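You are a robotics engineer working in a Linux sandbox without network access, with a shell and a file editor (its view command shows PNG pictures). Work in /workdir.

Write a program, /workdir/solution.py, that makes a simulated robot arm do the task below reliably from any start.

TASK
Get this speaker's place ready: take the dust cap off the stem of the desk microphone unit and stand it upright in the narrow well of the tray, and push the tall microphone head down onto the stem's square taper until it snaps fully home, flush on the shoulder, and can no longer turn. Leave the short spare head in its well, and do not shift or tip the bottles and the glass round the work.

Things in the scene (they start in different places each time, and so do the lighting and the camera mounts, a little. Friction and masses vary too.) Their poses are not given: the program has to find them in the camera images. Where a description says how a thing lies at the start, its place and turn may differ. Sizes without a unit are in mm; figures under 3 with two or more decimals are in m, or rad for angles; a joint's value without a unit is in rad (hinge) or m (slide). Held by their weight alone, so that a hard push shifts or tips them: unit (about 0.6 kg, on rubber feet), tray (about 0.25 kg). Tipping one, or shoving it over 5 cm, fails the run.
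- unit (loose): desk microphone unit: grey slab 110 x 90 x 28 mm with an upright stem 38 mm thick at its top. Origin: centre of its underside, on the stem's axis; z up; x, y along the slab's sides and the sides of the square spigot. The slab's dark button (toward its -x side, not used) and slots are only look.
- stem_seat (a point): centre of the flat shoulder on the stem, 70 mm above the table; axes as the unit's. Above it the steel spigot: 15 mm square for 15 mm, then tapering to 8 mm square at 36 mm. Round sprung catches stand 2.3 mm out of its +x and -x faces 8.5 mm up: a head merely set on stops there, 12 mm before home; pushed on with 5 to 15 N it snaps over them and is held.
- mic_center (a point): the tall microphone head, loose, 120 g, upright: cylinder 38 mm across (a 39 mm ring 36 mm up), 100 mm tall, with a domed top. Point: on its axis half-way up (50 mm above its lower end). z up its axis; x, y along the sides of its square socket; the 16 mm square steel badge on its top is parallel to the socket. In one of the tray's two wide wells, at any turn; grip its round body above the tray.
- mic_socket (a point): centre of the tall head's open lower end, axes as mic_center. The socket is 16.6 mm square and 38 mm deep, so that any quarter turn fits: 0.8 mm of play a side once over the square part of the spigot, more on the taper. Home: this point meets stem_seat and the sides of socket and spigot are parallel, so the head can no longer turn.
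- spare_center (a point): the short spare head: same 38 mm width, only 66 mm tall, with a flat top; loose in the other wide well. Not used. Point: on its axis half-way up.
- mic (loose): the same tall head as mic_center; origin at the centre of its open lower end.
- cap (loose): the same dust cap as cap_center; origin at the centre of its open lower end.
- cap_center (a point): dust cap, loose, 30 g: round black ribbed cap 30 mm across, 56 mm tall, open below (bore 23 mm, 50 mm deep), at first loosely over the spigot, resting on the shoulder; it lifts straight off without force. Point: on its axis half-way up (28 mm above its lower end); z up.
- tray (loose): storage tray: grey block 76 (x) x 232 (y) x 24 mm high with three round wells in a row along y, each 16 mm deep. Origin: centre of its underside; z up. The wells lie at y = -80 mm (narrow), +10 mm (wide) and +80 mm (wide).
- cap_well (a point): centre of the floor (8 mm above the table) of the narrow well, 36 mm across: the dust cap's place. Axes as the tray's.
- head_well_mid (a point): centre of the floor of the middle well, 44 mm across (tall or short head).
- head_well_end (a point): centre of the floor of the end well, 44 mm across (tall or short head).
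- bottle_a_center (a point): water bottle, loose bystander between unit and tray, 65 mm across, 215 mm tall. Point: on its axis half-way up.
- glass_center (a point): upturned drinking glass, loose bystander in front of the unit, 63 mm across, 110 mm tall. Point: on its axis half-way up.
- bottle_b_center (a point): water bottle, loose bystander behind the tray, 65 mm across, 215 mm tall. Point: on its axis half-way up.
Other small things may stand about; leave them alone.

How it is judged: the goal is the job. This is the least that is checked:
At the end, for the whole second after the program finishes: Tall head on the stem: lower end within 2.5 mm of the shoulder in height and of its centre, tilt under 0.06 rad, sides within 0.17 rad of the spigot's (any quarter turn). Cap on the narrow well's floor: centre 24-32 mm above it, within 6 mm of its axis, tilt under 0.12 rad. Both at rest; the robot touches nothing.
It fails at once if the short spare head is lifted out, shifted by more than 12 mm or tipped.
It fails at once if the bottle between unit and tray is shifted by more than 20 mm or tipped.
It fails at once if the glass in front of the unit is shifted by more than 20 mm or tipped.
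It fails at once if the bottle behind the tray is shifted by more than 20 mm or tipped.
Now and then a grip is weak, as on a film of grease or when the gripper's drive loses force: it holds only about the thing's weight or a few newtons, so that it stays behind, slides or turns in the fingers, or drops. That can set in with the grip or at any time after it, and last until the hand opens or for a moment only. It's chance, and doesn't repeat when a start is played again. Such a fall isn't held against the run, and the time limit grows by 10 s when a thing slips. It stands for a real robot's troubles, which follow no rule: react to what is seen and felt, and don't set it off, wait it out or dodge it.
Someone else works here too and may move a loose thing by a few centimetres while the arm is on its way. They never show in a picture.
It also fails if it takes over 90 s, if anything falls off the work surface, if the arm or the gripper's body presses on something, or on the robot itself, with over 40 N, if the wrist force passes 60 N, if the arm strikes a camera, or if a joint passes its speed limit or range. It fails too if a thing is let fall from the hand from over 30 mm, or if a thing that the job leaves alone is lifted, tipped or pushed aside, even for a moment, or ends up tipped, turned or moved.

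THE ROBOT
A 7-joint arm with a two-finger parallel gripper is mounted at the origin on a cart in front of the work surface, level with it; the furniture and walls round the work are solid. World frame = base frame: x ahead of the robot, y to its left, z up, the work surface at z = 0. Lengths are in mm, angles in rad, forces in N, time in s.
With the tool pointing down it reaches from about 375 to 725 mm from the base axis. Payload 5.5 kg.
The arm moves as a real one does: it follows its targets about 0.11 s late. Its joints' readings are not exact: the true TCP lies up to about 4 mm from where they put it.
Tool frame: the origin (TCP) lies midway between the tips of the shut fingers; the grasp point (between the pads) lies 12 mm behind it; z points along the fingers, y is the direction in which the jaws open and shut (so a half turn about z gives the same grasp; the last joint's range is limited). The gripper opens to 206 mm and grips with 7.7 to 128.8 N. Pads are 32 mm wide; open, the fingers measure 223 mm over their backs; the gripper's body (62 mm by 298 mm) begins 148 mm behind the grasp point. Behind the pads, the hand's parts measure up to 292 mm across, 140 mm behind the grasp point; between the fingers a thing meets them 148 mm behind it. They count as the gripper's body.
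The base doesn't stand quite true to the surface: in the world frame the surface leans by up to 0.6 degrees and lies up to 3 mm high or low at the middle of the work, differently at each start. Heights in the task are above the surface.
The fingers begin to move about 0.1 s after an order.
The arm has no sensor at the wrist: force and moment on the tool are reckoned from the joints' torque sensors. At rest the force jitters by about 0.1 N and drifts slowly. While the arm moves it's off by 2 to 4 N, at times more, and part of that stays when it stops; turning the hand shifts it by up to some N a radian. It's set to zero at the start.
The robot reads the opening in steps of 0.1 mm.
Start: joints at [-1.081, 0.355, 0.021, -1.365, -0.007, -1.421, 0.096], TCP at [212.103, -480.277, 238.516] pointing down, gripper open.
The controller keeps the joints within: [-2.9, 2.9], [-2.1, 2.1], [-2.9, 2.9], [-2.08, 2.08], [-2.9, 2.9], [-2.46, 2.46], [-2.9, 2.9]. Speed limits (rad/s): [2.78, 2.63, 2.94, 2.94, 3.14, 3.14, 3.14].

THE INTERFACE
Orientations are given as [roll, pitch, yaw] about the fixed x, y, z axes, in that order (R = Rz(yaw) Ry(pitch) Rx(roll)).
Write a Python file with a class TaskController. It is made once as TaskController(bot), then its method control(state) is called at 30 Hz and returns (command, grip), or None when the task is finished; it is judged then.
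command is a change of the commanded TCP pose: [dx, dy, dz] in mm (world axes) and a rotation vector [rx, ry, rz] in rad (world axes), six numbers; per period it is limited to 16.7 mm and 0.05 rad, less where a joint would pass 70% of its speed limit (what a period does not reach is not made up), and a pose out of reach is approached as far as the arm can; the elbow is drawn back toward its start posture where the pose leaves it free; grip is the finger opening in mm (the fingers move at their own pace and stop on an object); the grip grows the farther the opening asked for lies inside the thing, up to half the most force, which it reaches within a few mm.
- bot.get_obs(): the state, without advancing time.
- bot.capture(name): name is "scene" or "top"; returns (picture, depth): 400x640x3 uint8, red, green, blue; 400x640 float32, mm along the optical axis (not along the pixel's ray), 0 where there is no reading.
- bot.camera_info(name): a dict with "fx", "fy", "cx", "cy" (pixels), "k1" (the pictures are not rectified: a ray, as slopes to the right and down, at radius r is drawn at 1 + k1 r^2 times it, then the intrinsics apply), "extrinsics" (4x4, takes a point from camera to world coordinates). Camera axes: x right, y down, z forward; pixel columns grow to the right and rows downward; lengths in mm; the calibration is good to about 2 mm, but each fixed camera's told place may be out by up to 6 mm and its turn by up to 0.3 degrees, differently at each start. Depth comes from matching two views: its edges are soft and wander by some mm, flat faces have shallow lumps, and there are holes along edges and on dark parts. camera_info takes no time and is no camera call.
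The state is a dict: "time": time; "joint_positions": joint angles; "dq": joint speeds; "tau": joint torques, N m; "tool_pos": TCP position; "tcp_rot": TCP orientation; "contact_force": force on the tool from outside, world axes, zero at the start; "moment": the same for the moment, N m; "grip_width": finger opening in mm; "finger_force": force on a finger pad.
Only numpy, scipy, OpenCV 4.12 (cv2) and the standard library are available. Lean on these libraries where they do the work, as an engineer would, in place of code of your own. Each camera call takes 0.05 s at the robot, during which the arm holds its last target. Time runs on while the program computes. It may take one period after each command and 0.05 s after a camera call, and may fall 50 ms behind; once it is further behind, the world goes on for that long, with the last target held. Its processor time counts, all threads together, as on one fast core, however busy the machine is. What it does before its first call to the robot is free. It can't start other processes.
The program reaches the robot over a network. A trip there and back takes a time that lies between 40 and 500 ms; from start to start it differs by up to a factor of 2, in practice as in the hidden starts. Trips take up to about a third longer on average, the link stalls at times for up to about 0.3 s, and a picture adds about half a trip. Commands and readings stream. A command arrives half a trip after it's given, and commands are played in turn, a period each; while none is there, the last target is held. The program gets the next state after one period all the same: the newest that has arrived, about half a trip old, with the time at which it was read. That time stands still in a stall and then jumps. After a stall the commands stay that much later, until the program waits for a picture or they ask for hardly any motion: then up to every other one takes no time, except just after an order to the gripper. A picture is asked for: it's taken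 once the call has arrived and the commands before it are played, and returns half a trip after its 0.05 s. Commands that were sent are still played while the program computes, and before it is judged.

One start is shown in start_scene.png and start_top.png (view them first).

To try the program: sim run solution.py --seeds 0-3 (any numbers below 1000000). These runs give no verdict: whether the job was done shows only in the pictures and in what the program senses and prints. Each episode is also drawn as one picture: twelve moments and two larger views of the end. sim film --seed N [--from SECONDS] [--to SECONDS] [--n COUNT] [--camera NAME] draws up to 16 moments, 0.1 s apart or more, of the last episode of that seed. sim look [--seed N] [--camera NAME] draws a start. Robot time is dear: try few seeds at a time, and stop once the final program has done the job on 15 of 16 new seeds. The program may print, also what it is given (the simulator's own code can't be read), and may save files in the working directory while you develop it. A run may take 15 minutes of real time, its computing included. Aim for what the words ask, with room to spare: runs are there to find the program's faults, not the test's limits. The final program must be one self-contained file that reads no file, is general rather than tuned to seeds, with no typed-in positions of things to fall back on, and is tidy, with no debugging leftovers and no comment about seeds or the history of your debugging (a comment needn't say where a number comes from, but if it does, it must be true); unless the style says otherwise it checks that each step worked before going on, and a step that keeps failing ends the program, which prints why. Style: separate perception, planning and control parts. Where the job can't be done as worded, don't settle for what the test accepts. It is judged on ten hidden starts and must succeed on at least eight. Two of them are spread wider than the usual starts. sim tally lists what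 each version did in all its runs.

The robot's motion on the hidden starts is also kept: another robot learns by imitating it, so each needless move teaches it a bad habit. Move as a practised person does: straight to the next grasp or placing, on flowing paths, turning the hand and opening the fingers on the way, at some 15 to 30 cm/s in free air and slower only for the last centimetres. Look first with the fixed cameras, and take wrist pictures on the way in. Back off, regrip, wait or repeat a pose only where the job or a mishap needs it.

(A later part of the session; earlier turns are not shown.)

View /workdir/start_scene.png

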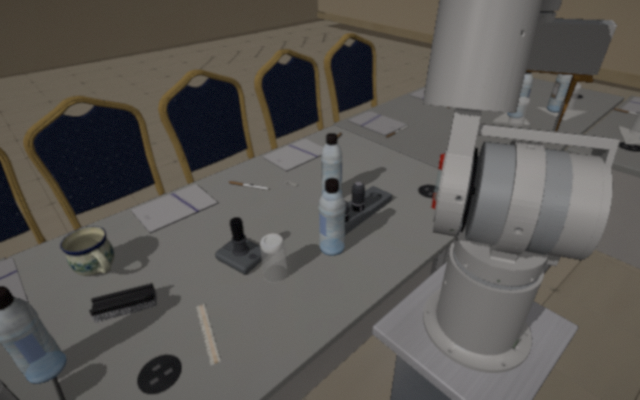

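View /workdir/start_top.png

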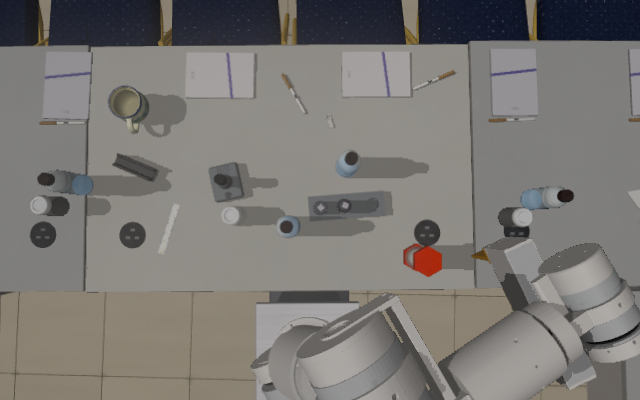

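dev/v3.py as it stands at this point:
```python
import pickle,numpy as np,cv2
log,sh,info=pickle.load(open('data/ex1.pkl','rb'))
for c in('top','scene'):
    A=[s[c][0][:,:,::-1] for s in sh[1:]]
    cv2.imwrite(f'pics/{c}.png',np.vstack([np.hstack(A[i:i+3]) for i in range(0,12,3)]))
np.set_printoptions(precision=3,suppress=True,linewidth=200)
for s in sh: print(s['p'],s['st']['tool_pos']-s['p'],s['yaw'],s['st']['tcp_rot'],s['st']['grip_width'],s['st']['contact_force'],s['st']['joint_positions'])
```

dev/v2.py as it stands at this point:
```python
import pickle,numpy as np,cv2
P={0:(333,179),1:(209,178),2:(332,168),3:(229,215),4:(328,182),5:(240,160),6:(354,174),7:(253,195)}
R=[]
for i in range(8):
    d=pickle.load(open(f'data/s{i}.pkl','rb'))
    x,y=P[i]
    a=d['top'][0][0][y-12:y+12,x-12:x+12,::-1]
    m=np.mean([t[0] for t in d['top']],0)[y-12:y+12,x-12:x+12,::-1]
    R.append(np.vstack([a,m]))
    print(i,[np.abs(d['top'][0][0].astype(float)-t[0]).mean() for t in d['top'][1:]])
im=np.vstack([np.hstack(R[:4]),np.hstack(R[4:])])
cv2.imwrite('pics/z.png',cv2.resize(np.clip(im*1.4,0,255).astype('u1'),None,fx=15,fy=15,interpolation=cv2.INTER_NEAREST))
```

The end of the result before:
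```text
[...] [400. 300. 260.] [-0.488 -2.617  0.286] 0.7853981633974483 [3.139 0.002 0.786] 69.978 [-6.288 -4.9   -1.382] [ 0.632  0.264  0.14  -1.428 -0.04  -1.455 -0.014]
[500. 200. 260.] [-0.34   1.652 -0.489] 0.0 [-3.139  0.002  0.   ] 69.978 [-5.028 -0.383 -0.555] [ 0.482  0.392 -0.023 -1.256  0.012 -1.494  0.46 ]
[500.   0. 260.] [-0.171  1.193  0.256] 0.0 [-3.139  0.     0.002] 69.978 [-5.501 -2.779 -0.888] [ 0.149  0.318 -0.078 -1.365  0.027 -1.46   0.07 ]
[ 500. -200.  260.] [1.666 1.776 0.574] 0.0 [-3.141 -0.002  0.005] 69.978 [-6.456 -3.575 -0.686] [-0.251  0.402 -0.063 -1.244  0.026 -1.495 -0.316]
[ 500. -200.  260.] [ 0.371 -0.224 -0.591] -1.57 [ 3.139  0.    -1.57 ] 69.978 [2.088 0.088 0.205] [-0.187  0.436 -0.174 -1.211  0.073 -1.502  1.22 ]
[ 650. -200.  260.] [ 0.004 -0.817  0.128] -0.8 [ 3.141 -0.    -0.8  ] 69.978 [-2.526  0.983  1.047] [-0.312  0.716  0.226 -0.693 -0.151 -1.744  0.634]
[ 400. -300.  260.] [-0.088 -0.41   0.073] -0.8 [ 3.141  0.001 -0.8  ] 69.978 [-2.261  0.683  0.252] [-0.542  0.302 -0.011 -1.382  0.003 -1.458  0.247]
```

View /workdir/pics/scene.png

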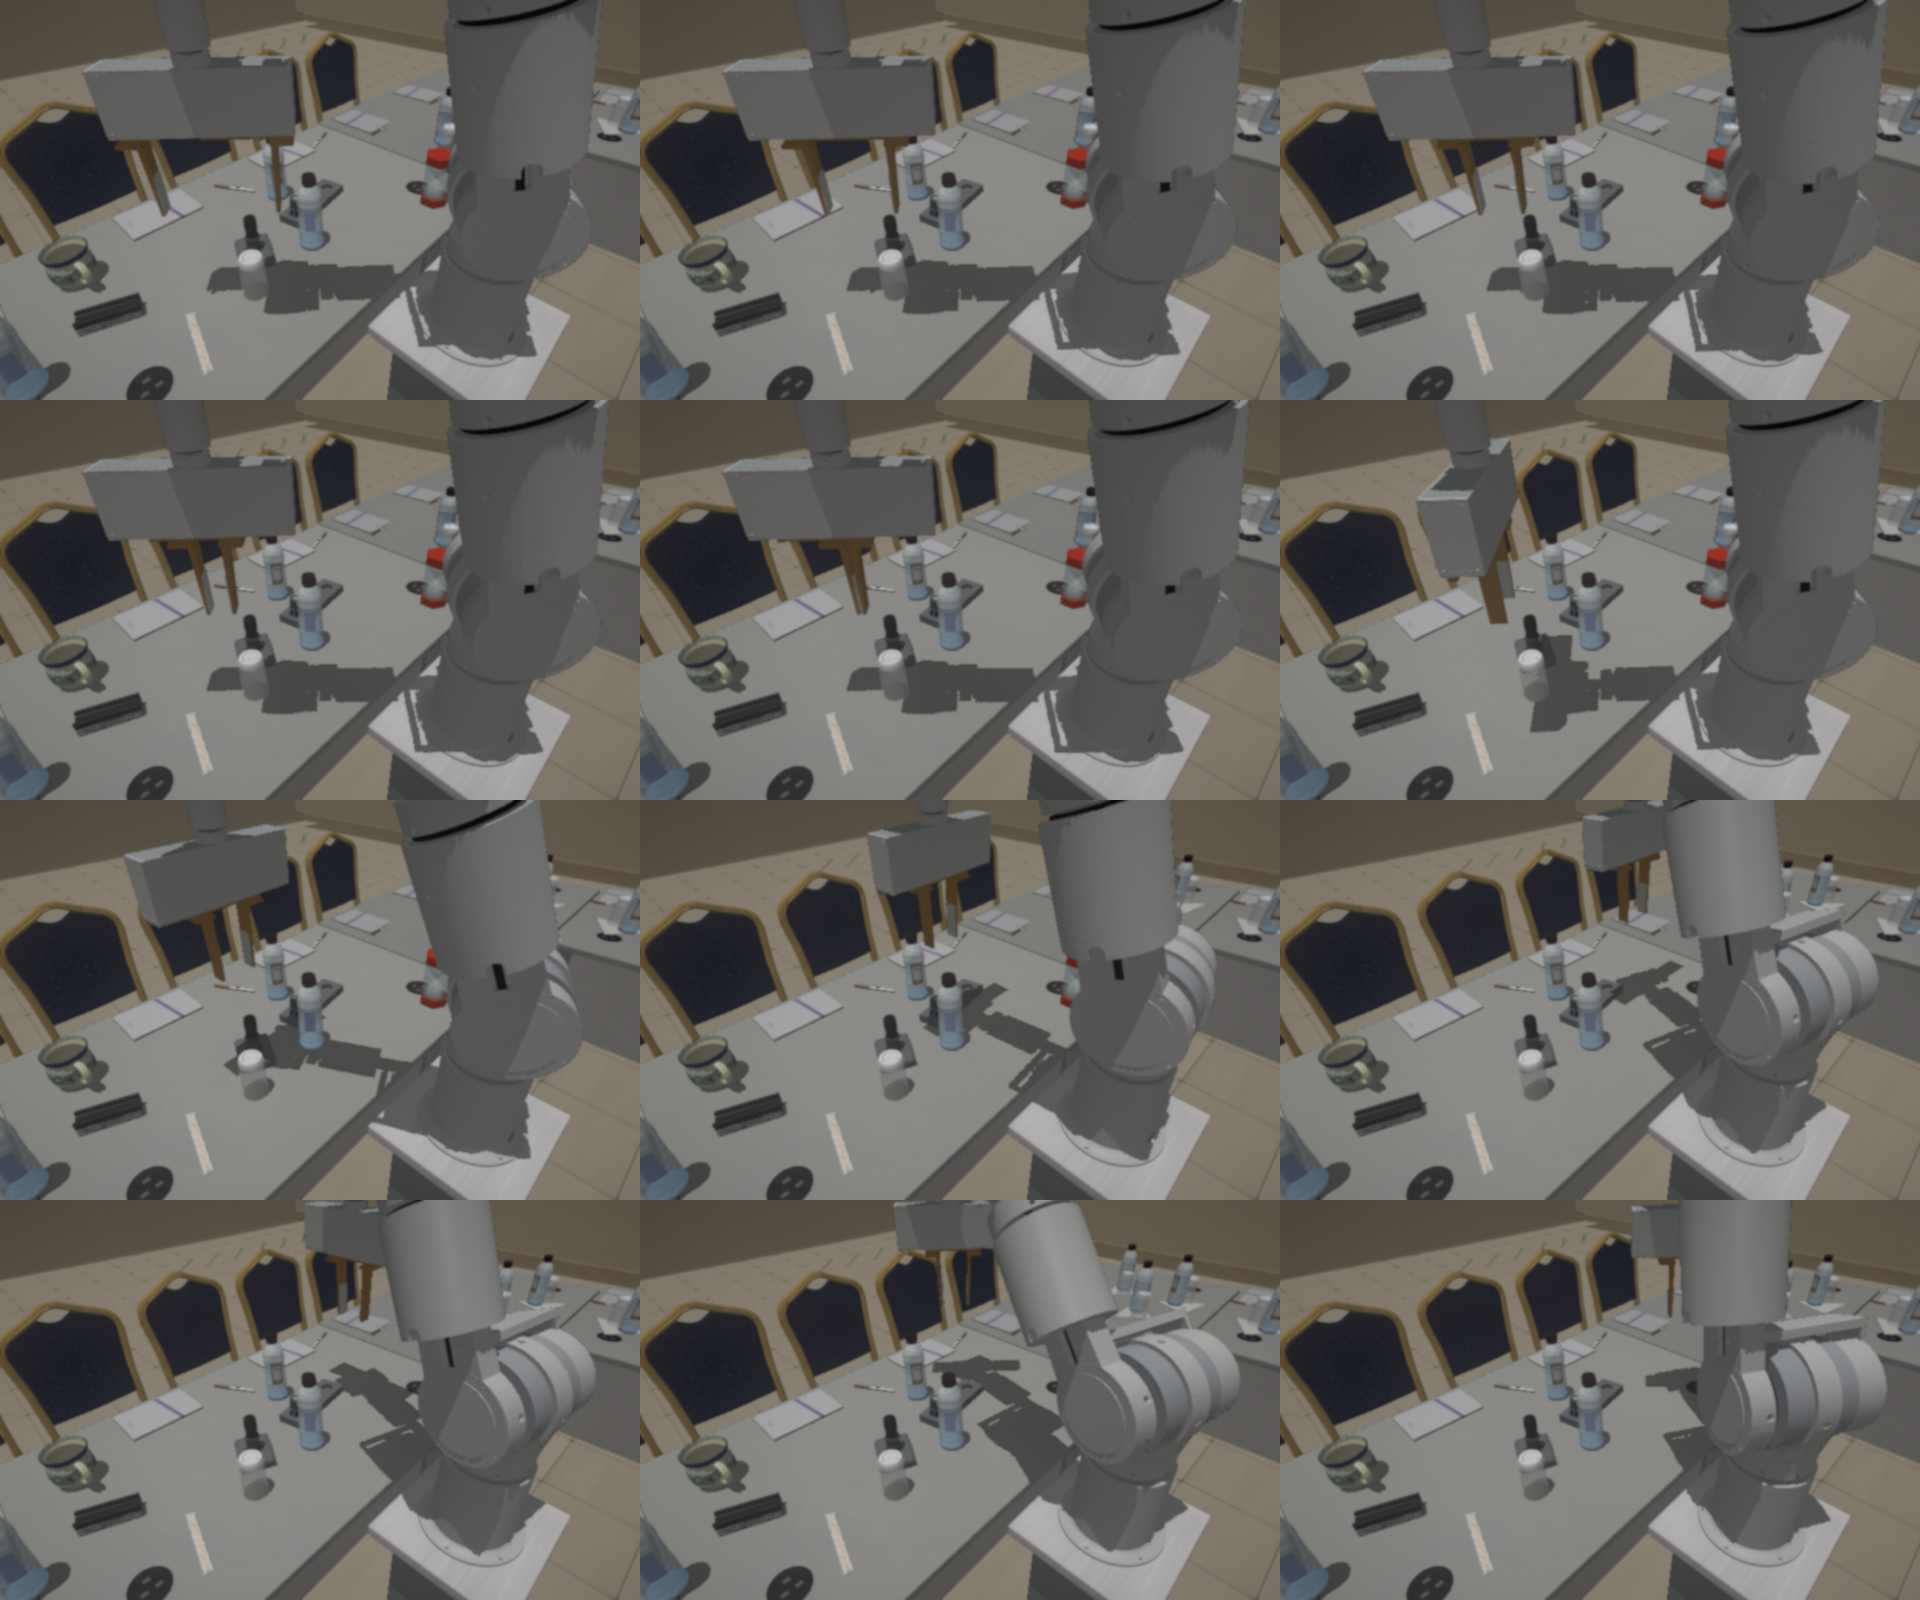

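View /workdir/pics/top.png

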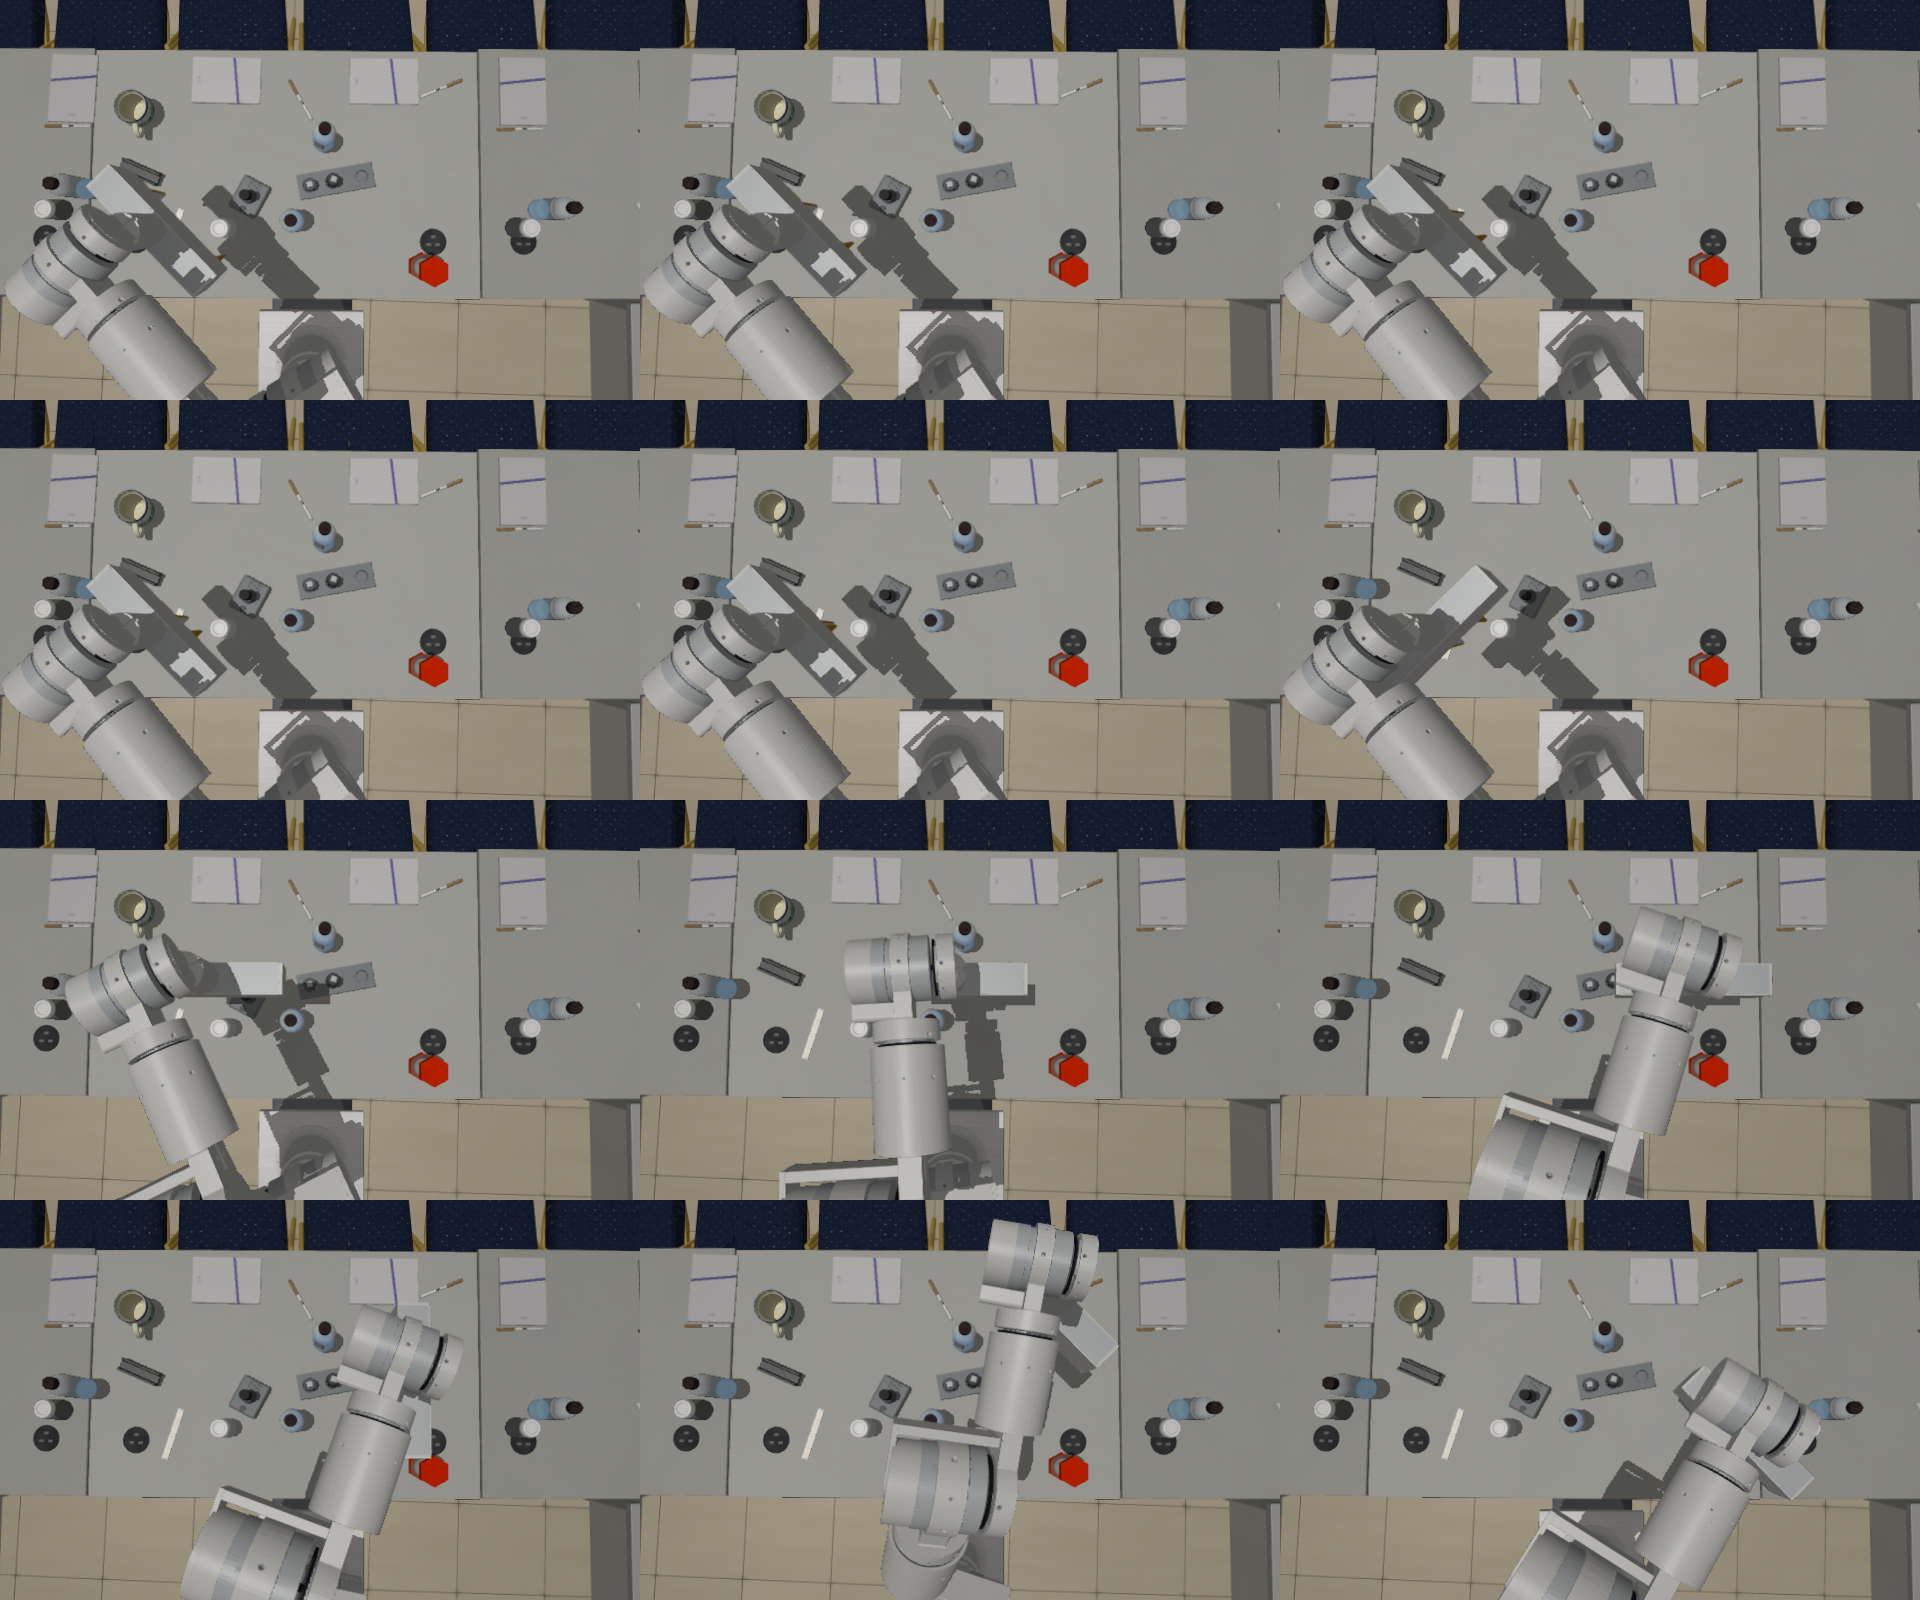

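```bash
cd /workdir; cat > dev/u.py <<'E'
import numpy as np,cv2,pickle
from scipy.spatial.transform import Rotation as R
np.set_printoptions(precision=2,suppress=True,linewidth=200)
def cloud(info,d):
    v,u=np.mgrid[:400,:640]
    x=(u-info['cx'])/info['fx'];y=(v-info['cy'])/info['fy'];a,b=x,y
    for i in range(6):
        f=1+info['k1']*(a*a+b*b);a=x/f;b=y/f
    P=np.stack([a*d,b*d,d],-1);E=info['extrinsics']
    return P@E[:3,:3].T+E[:3,3]
def plot(series,W=1500,H=260):
    rows=[]
    for name,t,Y in series:
        Y=np.asarray(Y,float).reshape(len(t),-1);im=np.full((H,W,3),255,'u1');lo,hi=Y.min(),Y.max()+1e-9
        t=np.asarray(t);X=(t-t[0])/(t[-1]-t[0])*(W-70)+60
        for v in np.linspace(lo,hi,6):
            y=int(H-15-(v-lo)/(hi-lo)*(H-30));cv2.line(im,(60,y),(W,y),(225,)*3);cv2.putText(im,'%.2f'%v,(0,y),0,.4,(0,0,0))
        for v in np.arange(np.ceil(t[0]),t[-1]):
            x=int(np.interp(v,t,X));cv2.line(im,(x,0),(x,H),(225,)*3);cv2.putText(im,'%d'%v,(x,H-2),0,.35,(0,0,0))
        for k in range(Y.shape[1]):
            cv2.polylines(im,[np.c_[X,H-15-(Y[:,k]-lo)/(hi-lo)*(H-30)].astype('i4')],0,[(0,0,255),(0,160,0),(255,0,0),(0,0,0)][k%4],1,cv2.LINE_AA)
        cv2.putText(im,name,(70,14),0,.5,(0,0,0));rows.append(im)
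    return np.vstack(rows)
E
cat > dev/v4.py <<'E'
from u import *
log,sh,info=pickle.load(open('data/ex1.pkl','rb'))
rows=[]
for k,c in((3,'scene'),(6,'scene'),(7,'scene'),(7,'top')):
    s=sh[k];P=cloud(info[c],s[c][1]);ok=s[c][1]>0
    Q=(P[ok]-s['st']['tool_pos'])@R.from_euler('xyz',s['st']['tcp_rot']).as_matrix();col=s[c][0][ok]
    m=(abs(Q[:,0])<70)&(abs(Q[:,1])<170)&(Q[:,2]<20)&(Q[:,2]>-350);Q=Q[m];col=col[m]
    im=np.full((760,980,3),255,'u1')
    for g in range(-350,200,50):
        cv2.line(im,(0,720+2*g),(980,720+2*g),(200,220,200));cv2.line(im,(350+2*g,0),(350+2*g,760),(200,220,200))
    for g in(-31,0,31):cv2.line(im,(840+2*g,0),(840+2*g,760),(200,200,255))
    for q,cc in zip(Q,col):
        cc=tuple(int(v) for v in cc[::-1])
        cv2.circle(im,(int(350+2*q[1]),int(720+2*q[2])),1,cc,-1);cv2.circle(im,(int(840+2*q[0]),int(720+2*q[2])),1,cc,-1)
    rows.append(im)
cv2.imwrite('pics/z.png',np.vstack([np.hstack(rows[:2]),np.hstack(rows[2:])]))
t=[l[3]['time'] for l in log]
cv2.imwrite('pics/y.png',plot([('F',t,[l[3]['contact_force'] for l in log]),('err',t,np.clip([l[3]['tool_pos']-l[0] for l in log],-5,5)),('g',t,[[l[3]['grip_width'],l[2]] for l in log]),('M',t,[l[3]['moment'] for l in log])]))
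E
python3 dev/v4.py
```

View /workdir/pics/z.png

View /workdir/pics/y.png

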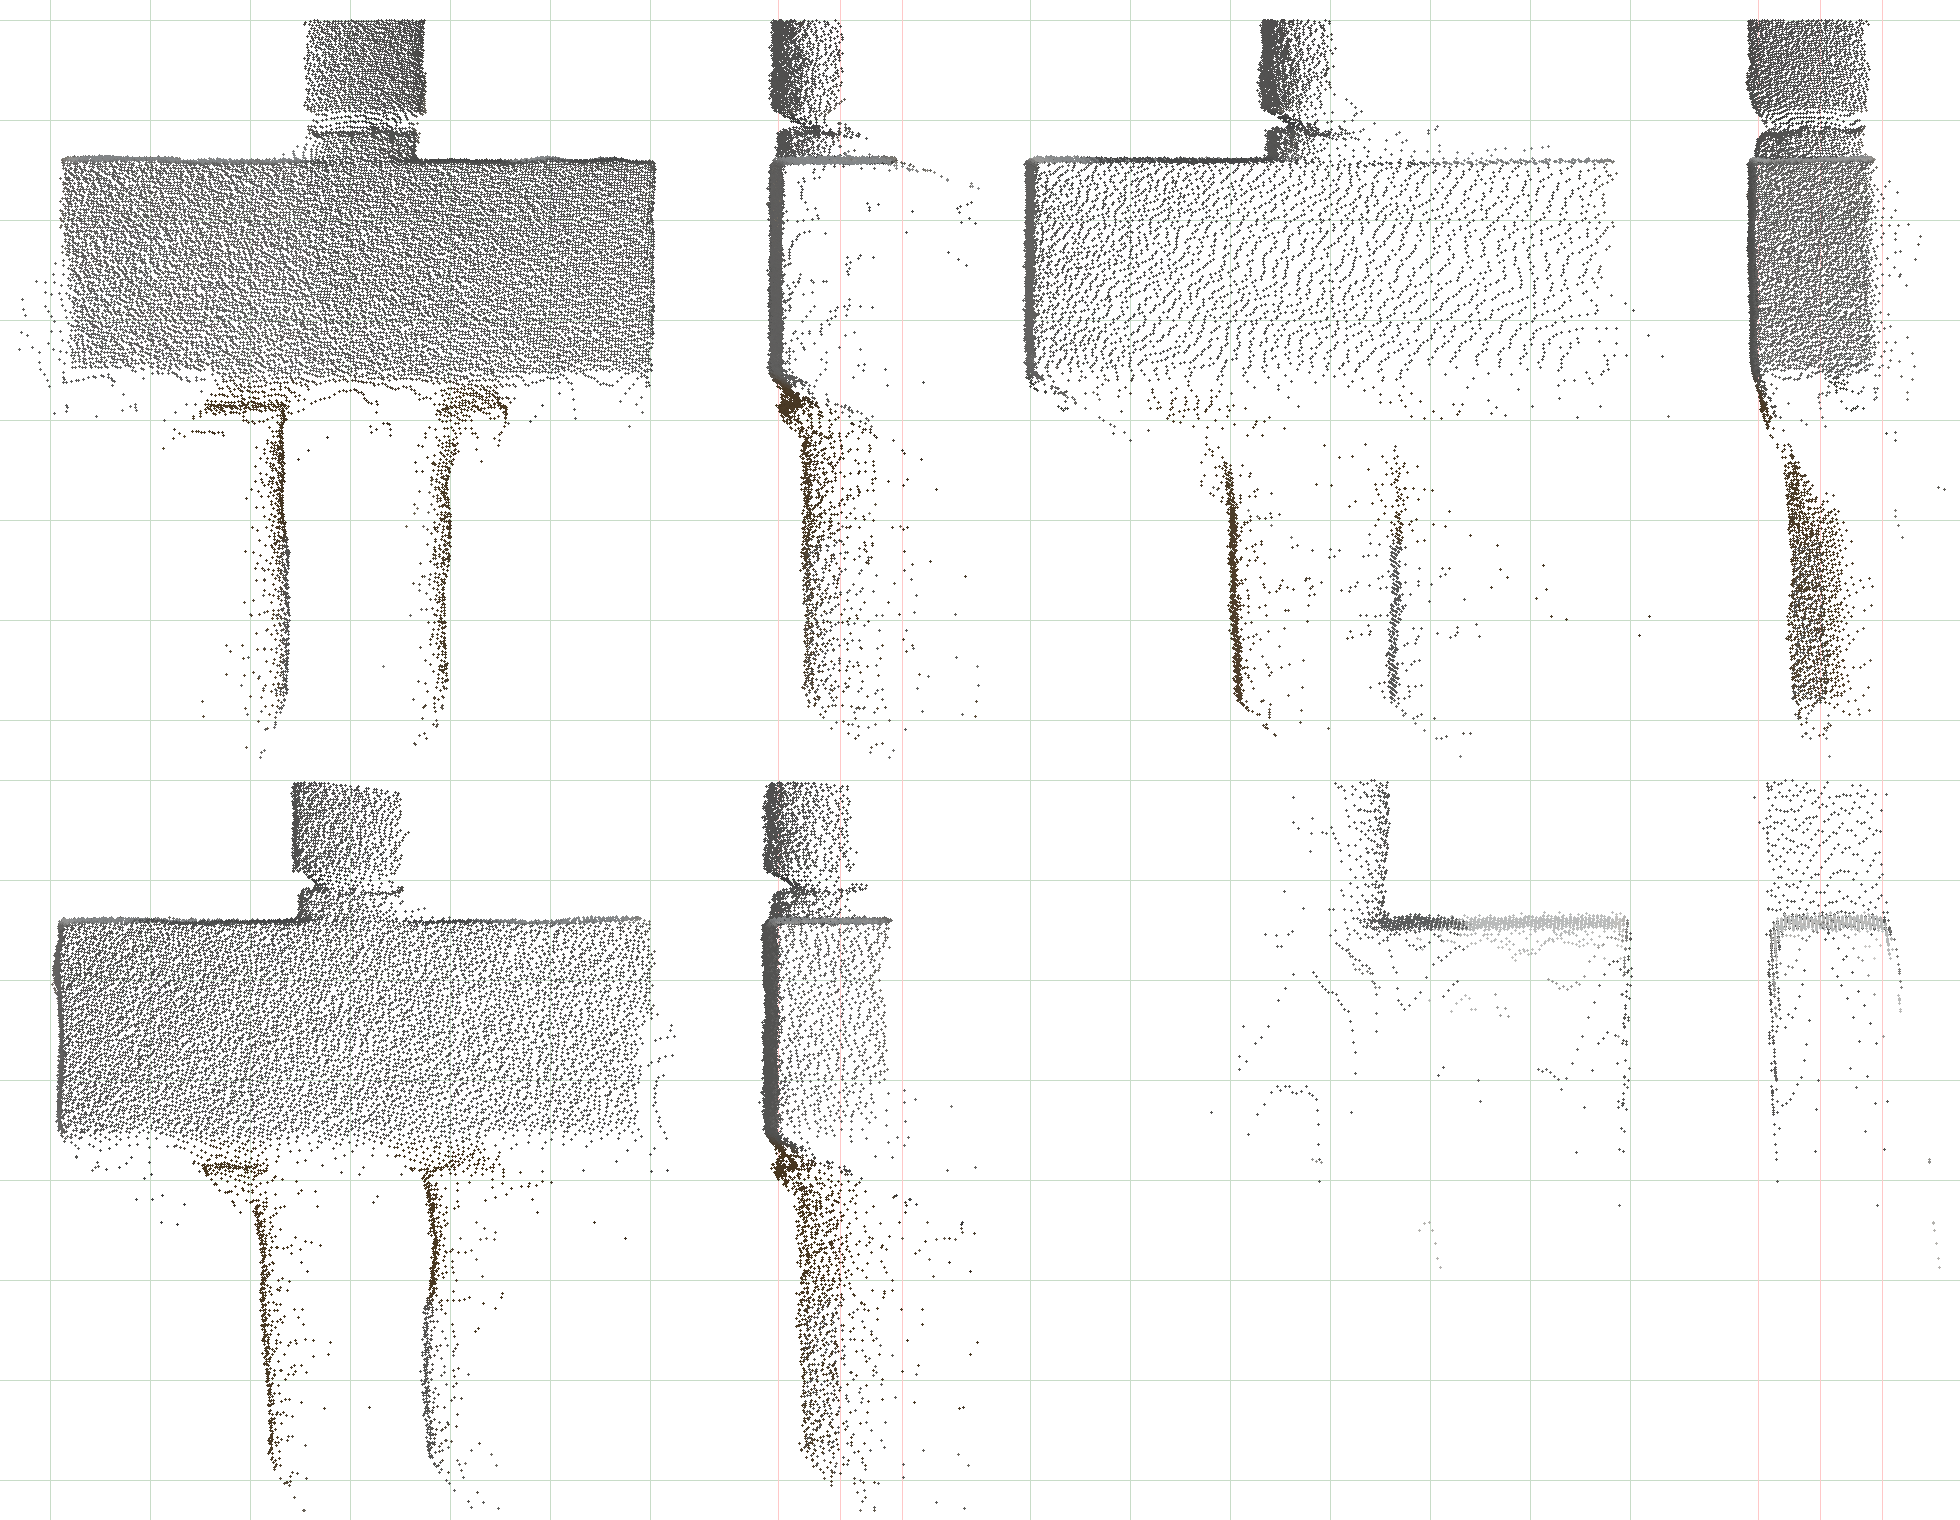

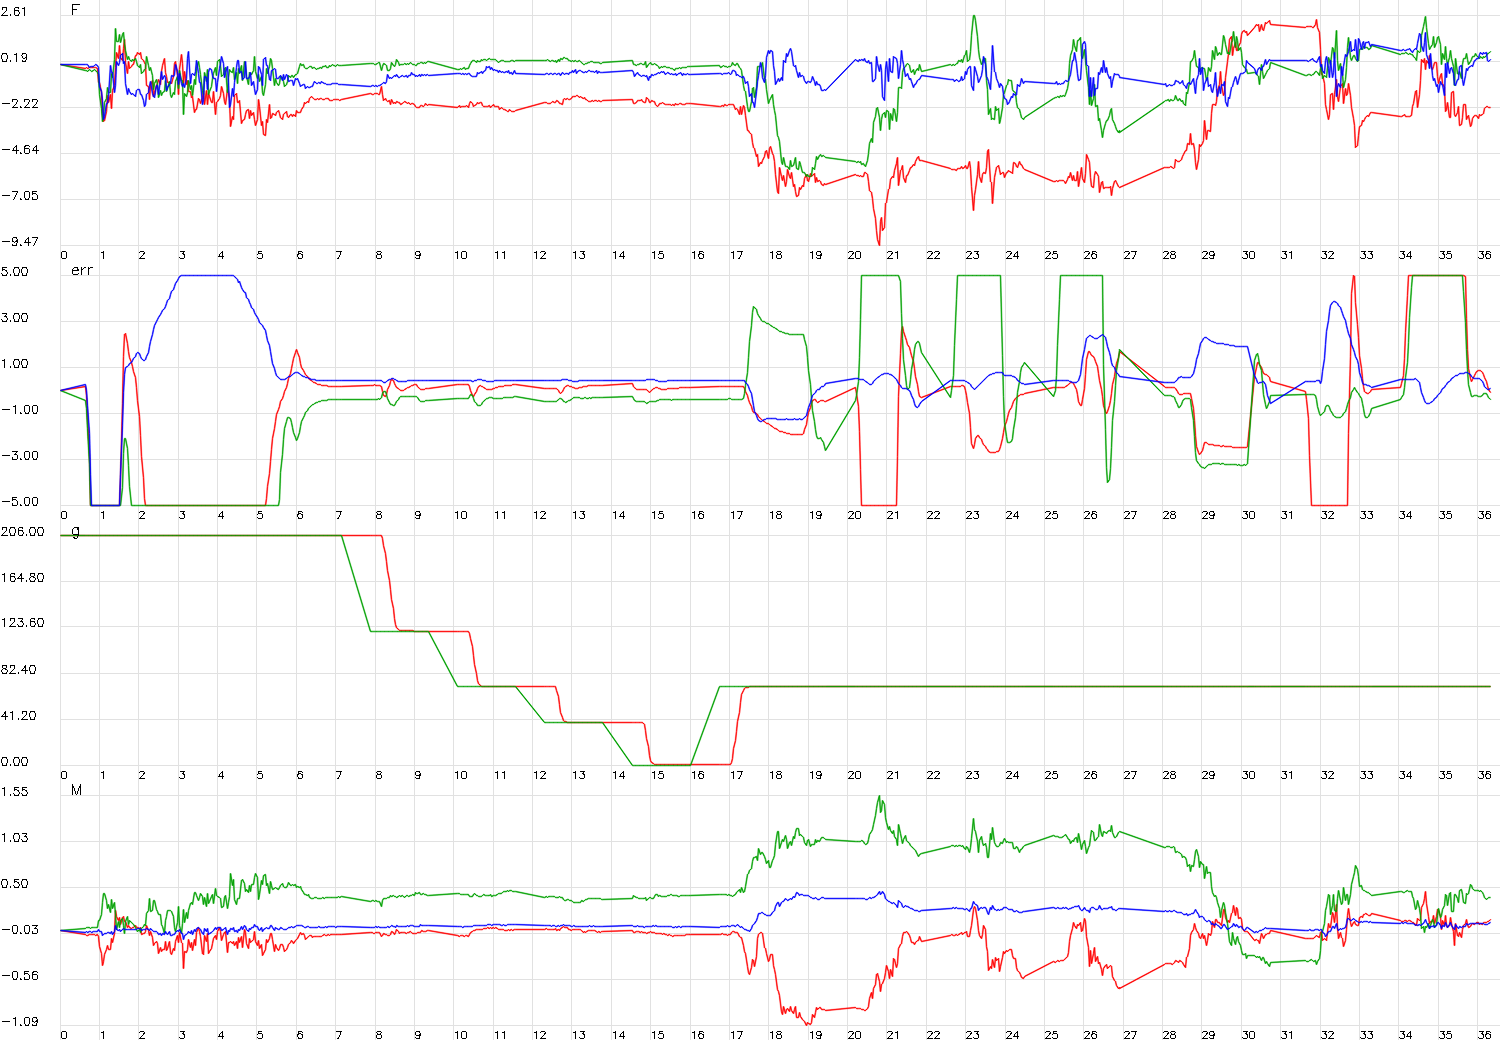

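```bash
cd /workdir; cat > dev/v5.py <<'E'
from u import *
def plane(P,ok):
    m=ok&(P[...,0]>280)&(P[...,0]<800)&(abs(P[...,1])<450)&(abs(P[...,2])<20);Q=P[m];A=np.c_[Q[:,0]-520,Q[:,1],np.ones(len(Q))];w=np.ones(len(Q),bool)
    for i in range(5):
        c=np.linalg.lstsq(A[w],Q[w,2],rcond=None)[0];r=Q[:,2]-A@c;w=abs(r)<2.5*r[w].std()
    return c,r[w].std()
rows=[]
for i in range(8):
    d=pickle.load(open(f'data/s{i}.pkl','rb'));row=[];o=''
    for c in('top','scene'):
        for k in(0,1):
            P=cloud(d[c+'_info'],d[c][k][1]);p,s=plane(P,d[c][k][1]>0);o+=f' | {np.degrees(p[:2])} {p[2]:.1f} s{s:.1f}'
            h=P[...,2]-((P[...,0]-520)*p[0]+P[...,1]*p[1]+p[2])
            h=cv2.GaussianBlur(np.clip(h,-10,10).astype('f4'),(0,0),1.5)
            row.append(cv2.applyColorMap(np.clip(h*25+128,0,255).astype('u1'),cv2.COLORMAP_TURBO)[50:350,70:520])
    print(i,o)
    if i<3: rows.append(np.hstack(row))
cv2.imwrite('pics/y.png',np.vstack(rows))
U={0:(250,196),1:(338,177),2:(221,201),3:(362,207),4:(228,203),5:(383,224),6:(220,215),7:(386,188)}
T={0:(362,176),1:(265,182),2:(381,187),3:(260,223),4:(379,197),5:(270,172),6:(404,183),7:(283,188)}
R_=[]
for i in range(8):
    d=pickle.load(open(f'data/s{i}.pkl','rb'));im=d['top'][0][0][...,::-1]
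    R_.append(np.vstack([im[y-27:y+27,x-27:x+27] for x,y in(U[i],T[i])]))
im=np.vstack([np.hstack(R_[:4]),np.hstack(R_[4:])])
cv2.imwrite('pics/z.png',cv2.resize(np.clip(im*1.3,0,255).astype('u1'),None,fx=8,fy=8,interpolation=cv2.INTER_NEAREST))
E
python3 dev/v5.py
```

View /workdir/pics/z.png

View /workdir/pics/y.png

```text
0  | [0.02 0.32] -0.2 s3.2 | [0.01 0.31] -0.2 s3.3 | [-0.18  0.57] 2.9 s1.8 | [-0.19  0.62] 2.8 s1.8
1  | [-0.47  0.2 ] -0.5 s3.2 | [-0.47  0.2 ] -0.5 s3.2 | [-0.41  0.25] -4.6 s1.8 | [-0.39  0.23] -4.5 s1.8
2  | [0.19 0.53] 1.0 s3.3 | [0.19 0.51] 0.9 s3.3 | [0.19 0.7 ] -5.7 s1.8 | [0.21 0.7 ] -5.6 s1.8
3  | [ 0.59 -0.05] -0.5 s3.3 | [ 0.51 -0.06] -0.2 s3.4 | [0.63 0.  ] 1.7 s1.8 | [ 0.68 -0.02] 1.8 s1.8
4  | [-0.51 -0.08] -3.6 s3.3 | [-0.46 -0.09] -3.7 s3.3 | [-0.48 -0.12] 1.2 s1.9 | [-0.48 -0.11] 1.0 s1.9
5  | [-0.05  0.49] -8.2 s3.4 | [-0.08  0.46] -8.1 s3.4 | [-0.09  0.44] -0.3 s1.9 | [-0.19  0.46] -0.5 s1.9
6  | [-0.32 -0.02] 4.7 s3.4 | [-0.31 -0.02] 4.7 s3.4 | [-0.3   0.13] 4.9 s1.8 | [-0.26  0.15] 4.8 s1.9
7  | [0.59 0.52] 3.4 s3.2 | [0.6  0.55] 3.2 s3.2 | [0.17 0.53] -4.7 s1.9 | [0.19 0.57] -4.8 s1.8
```

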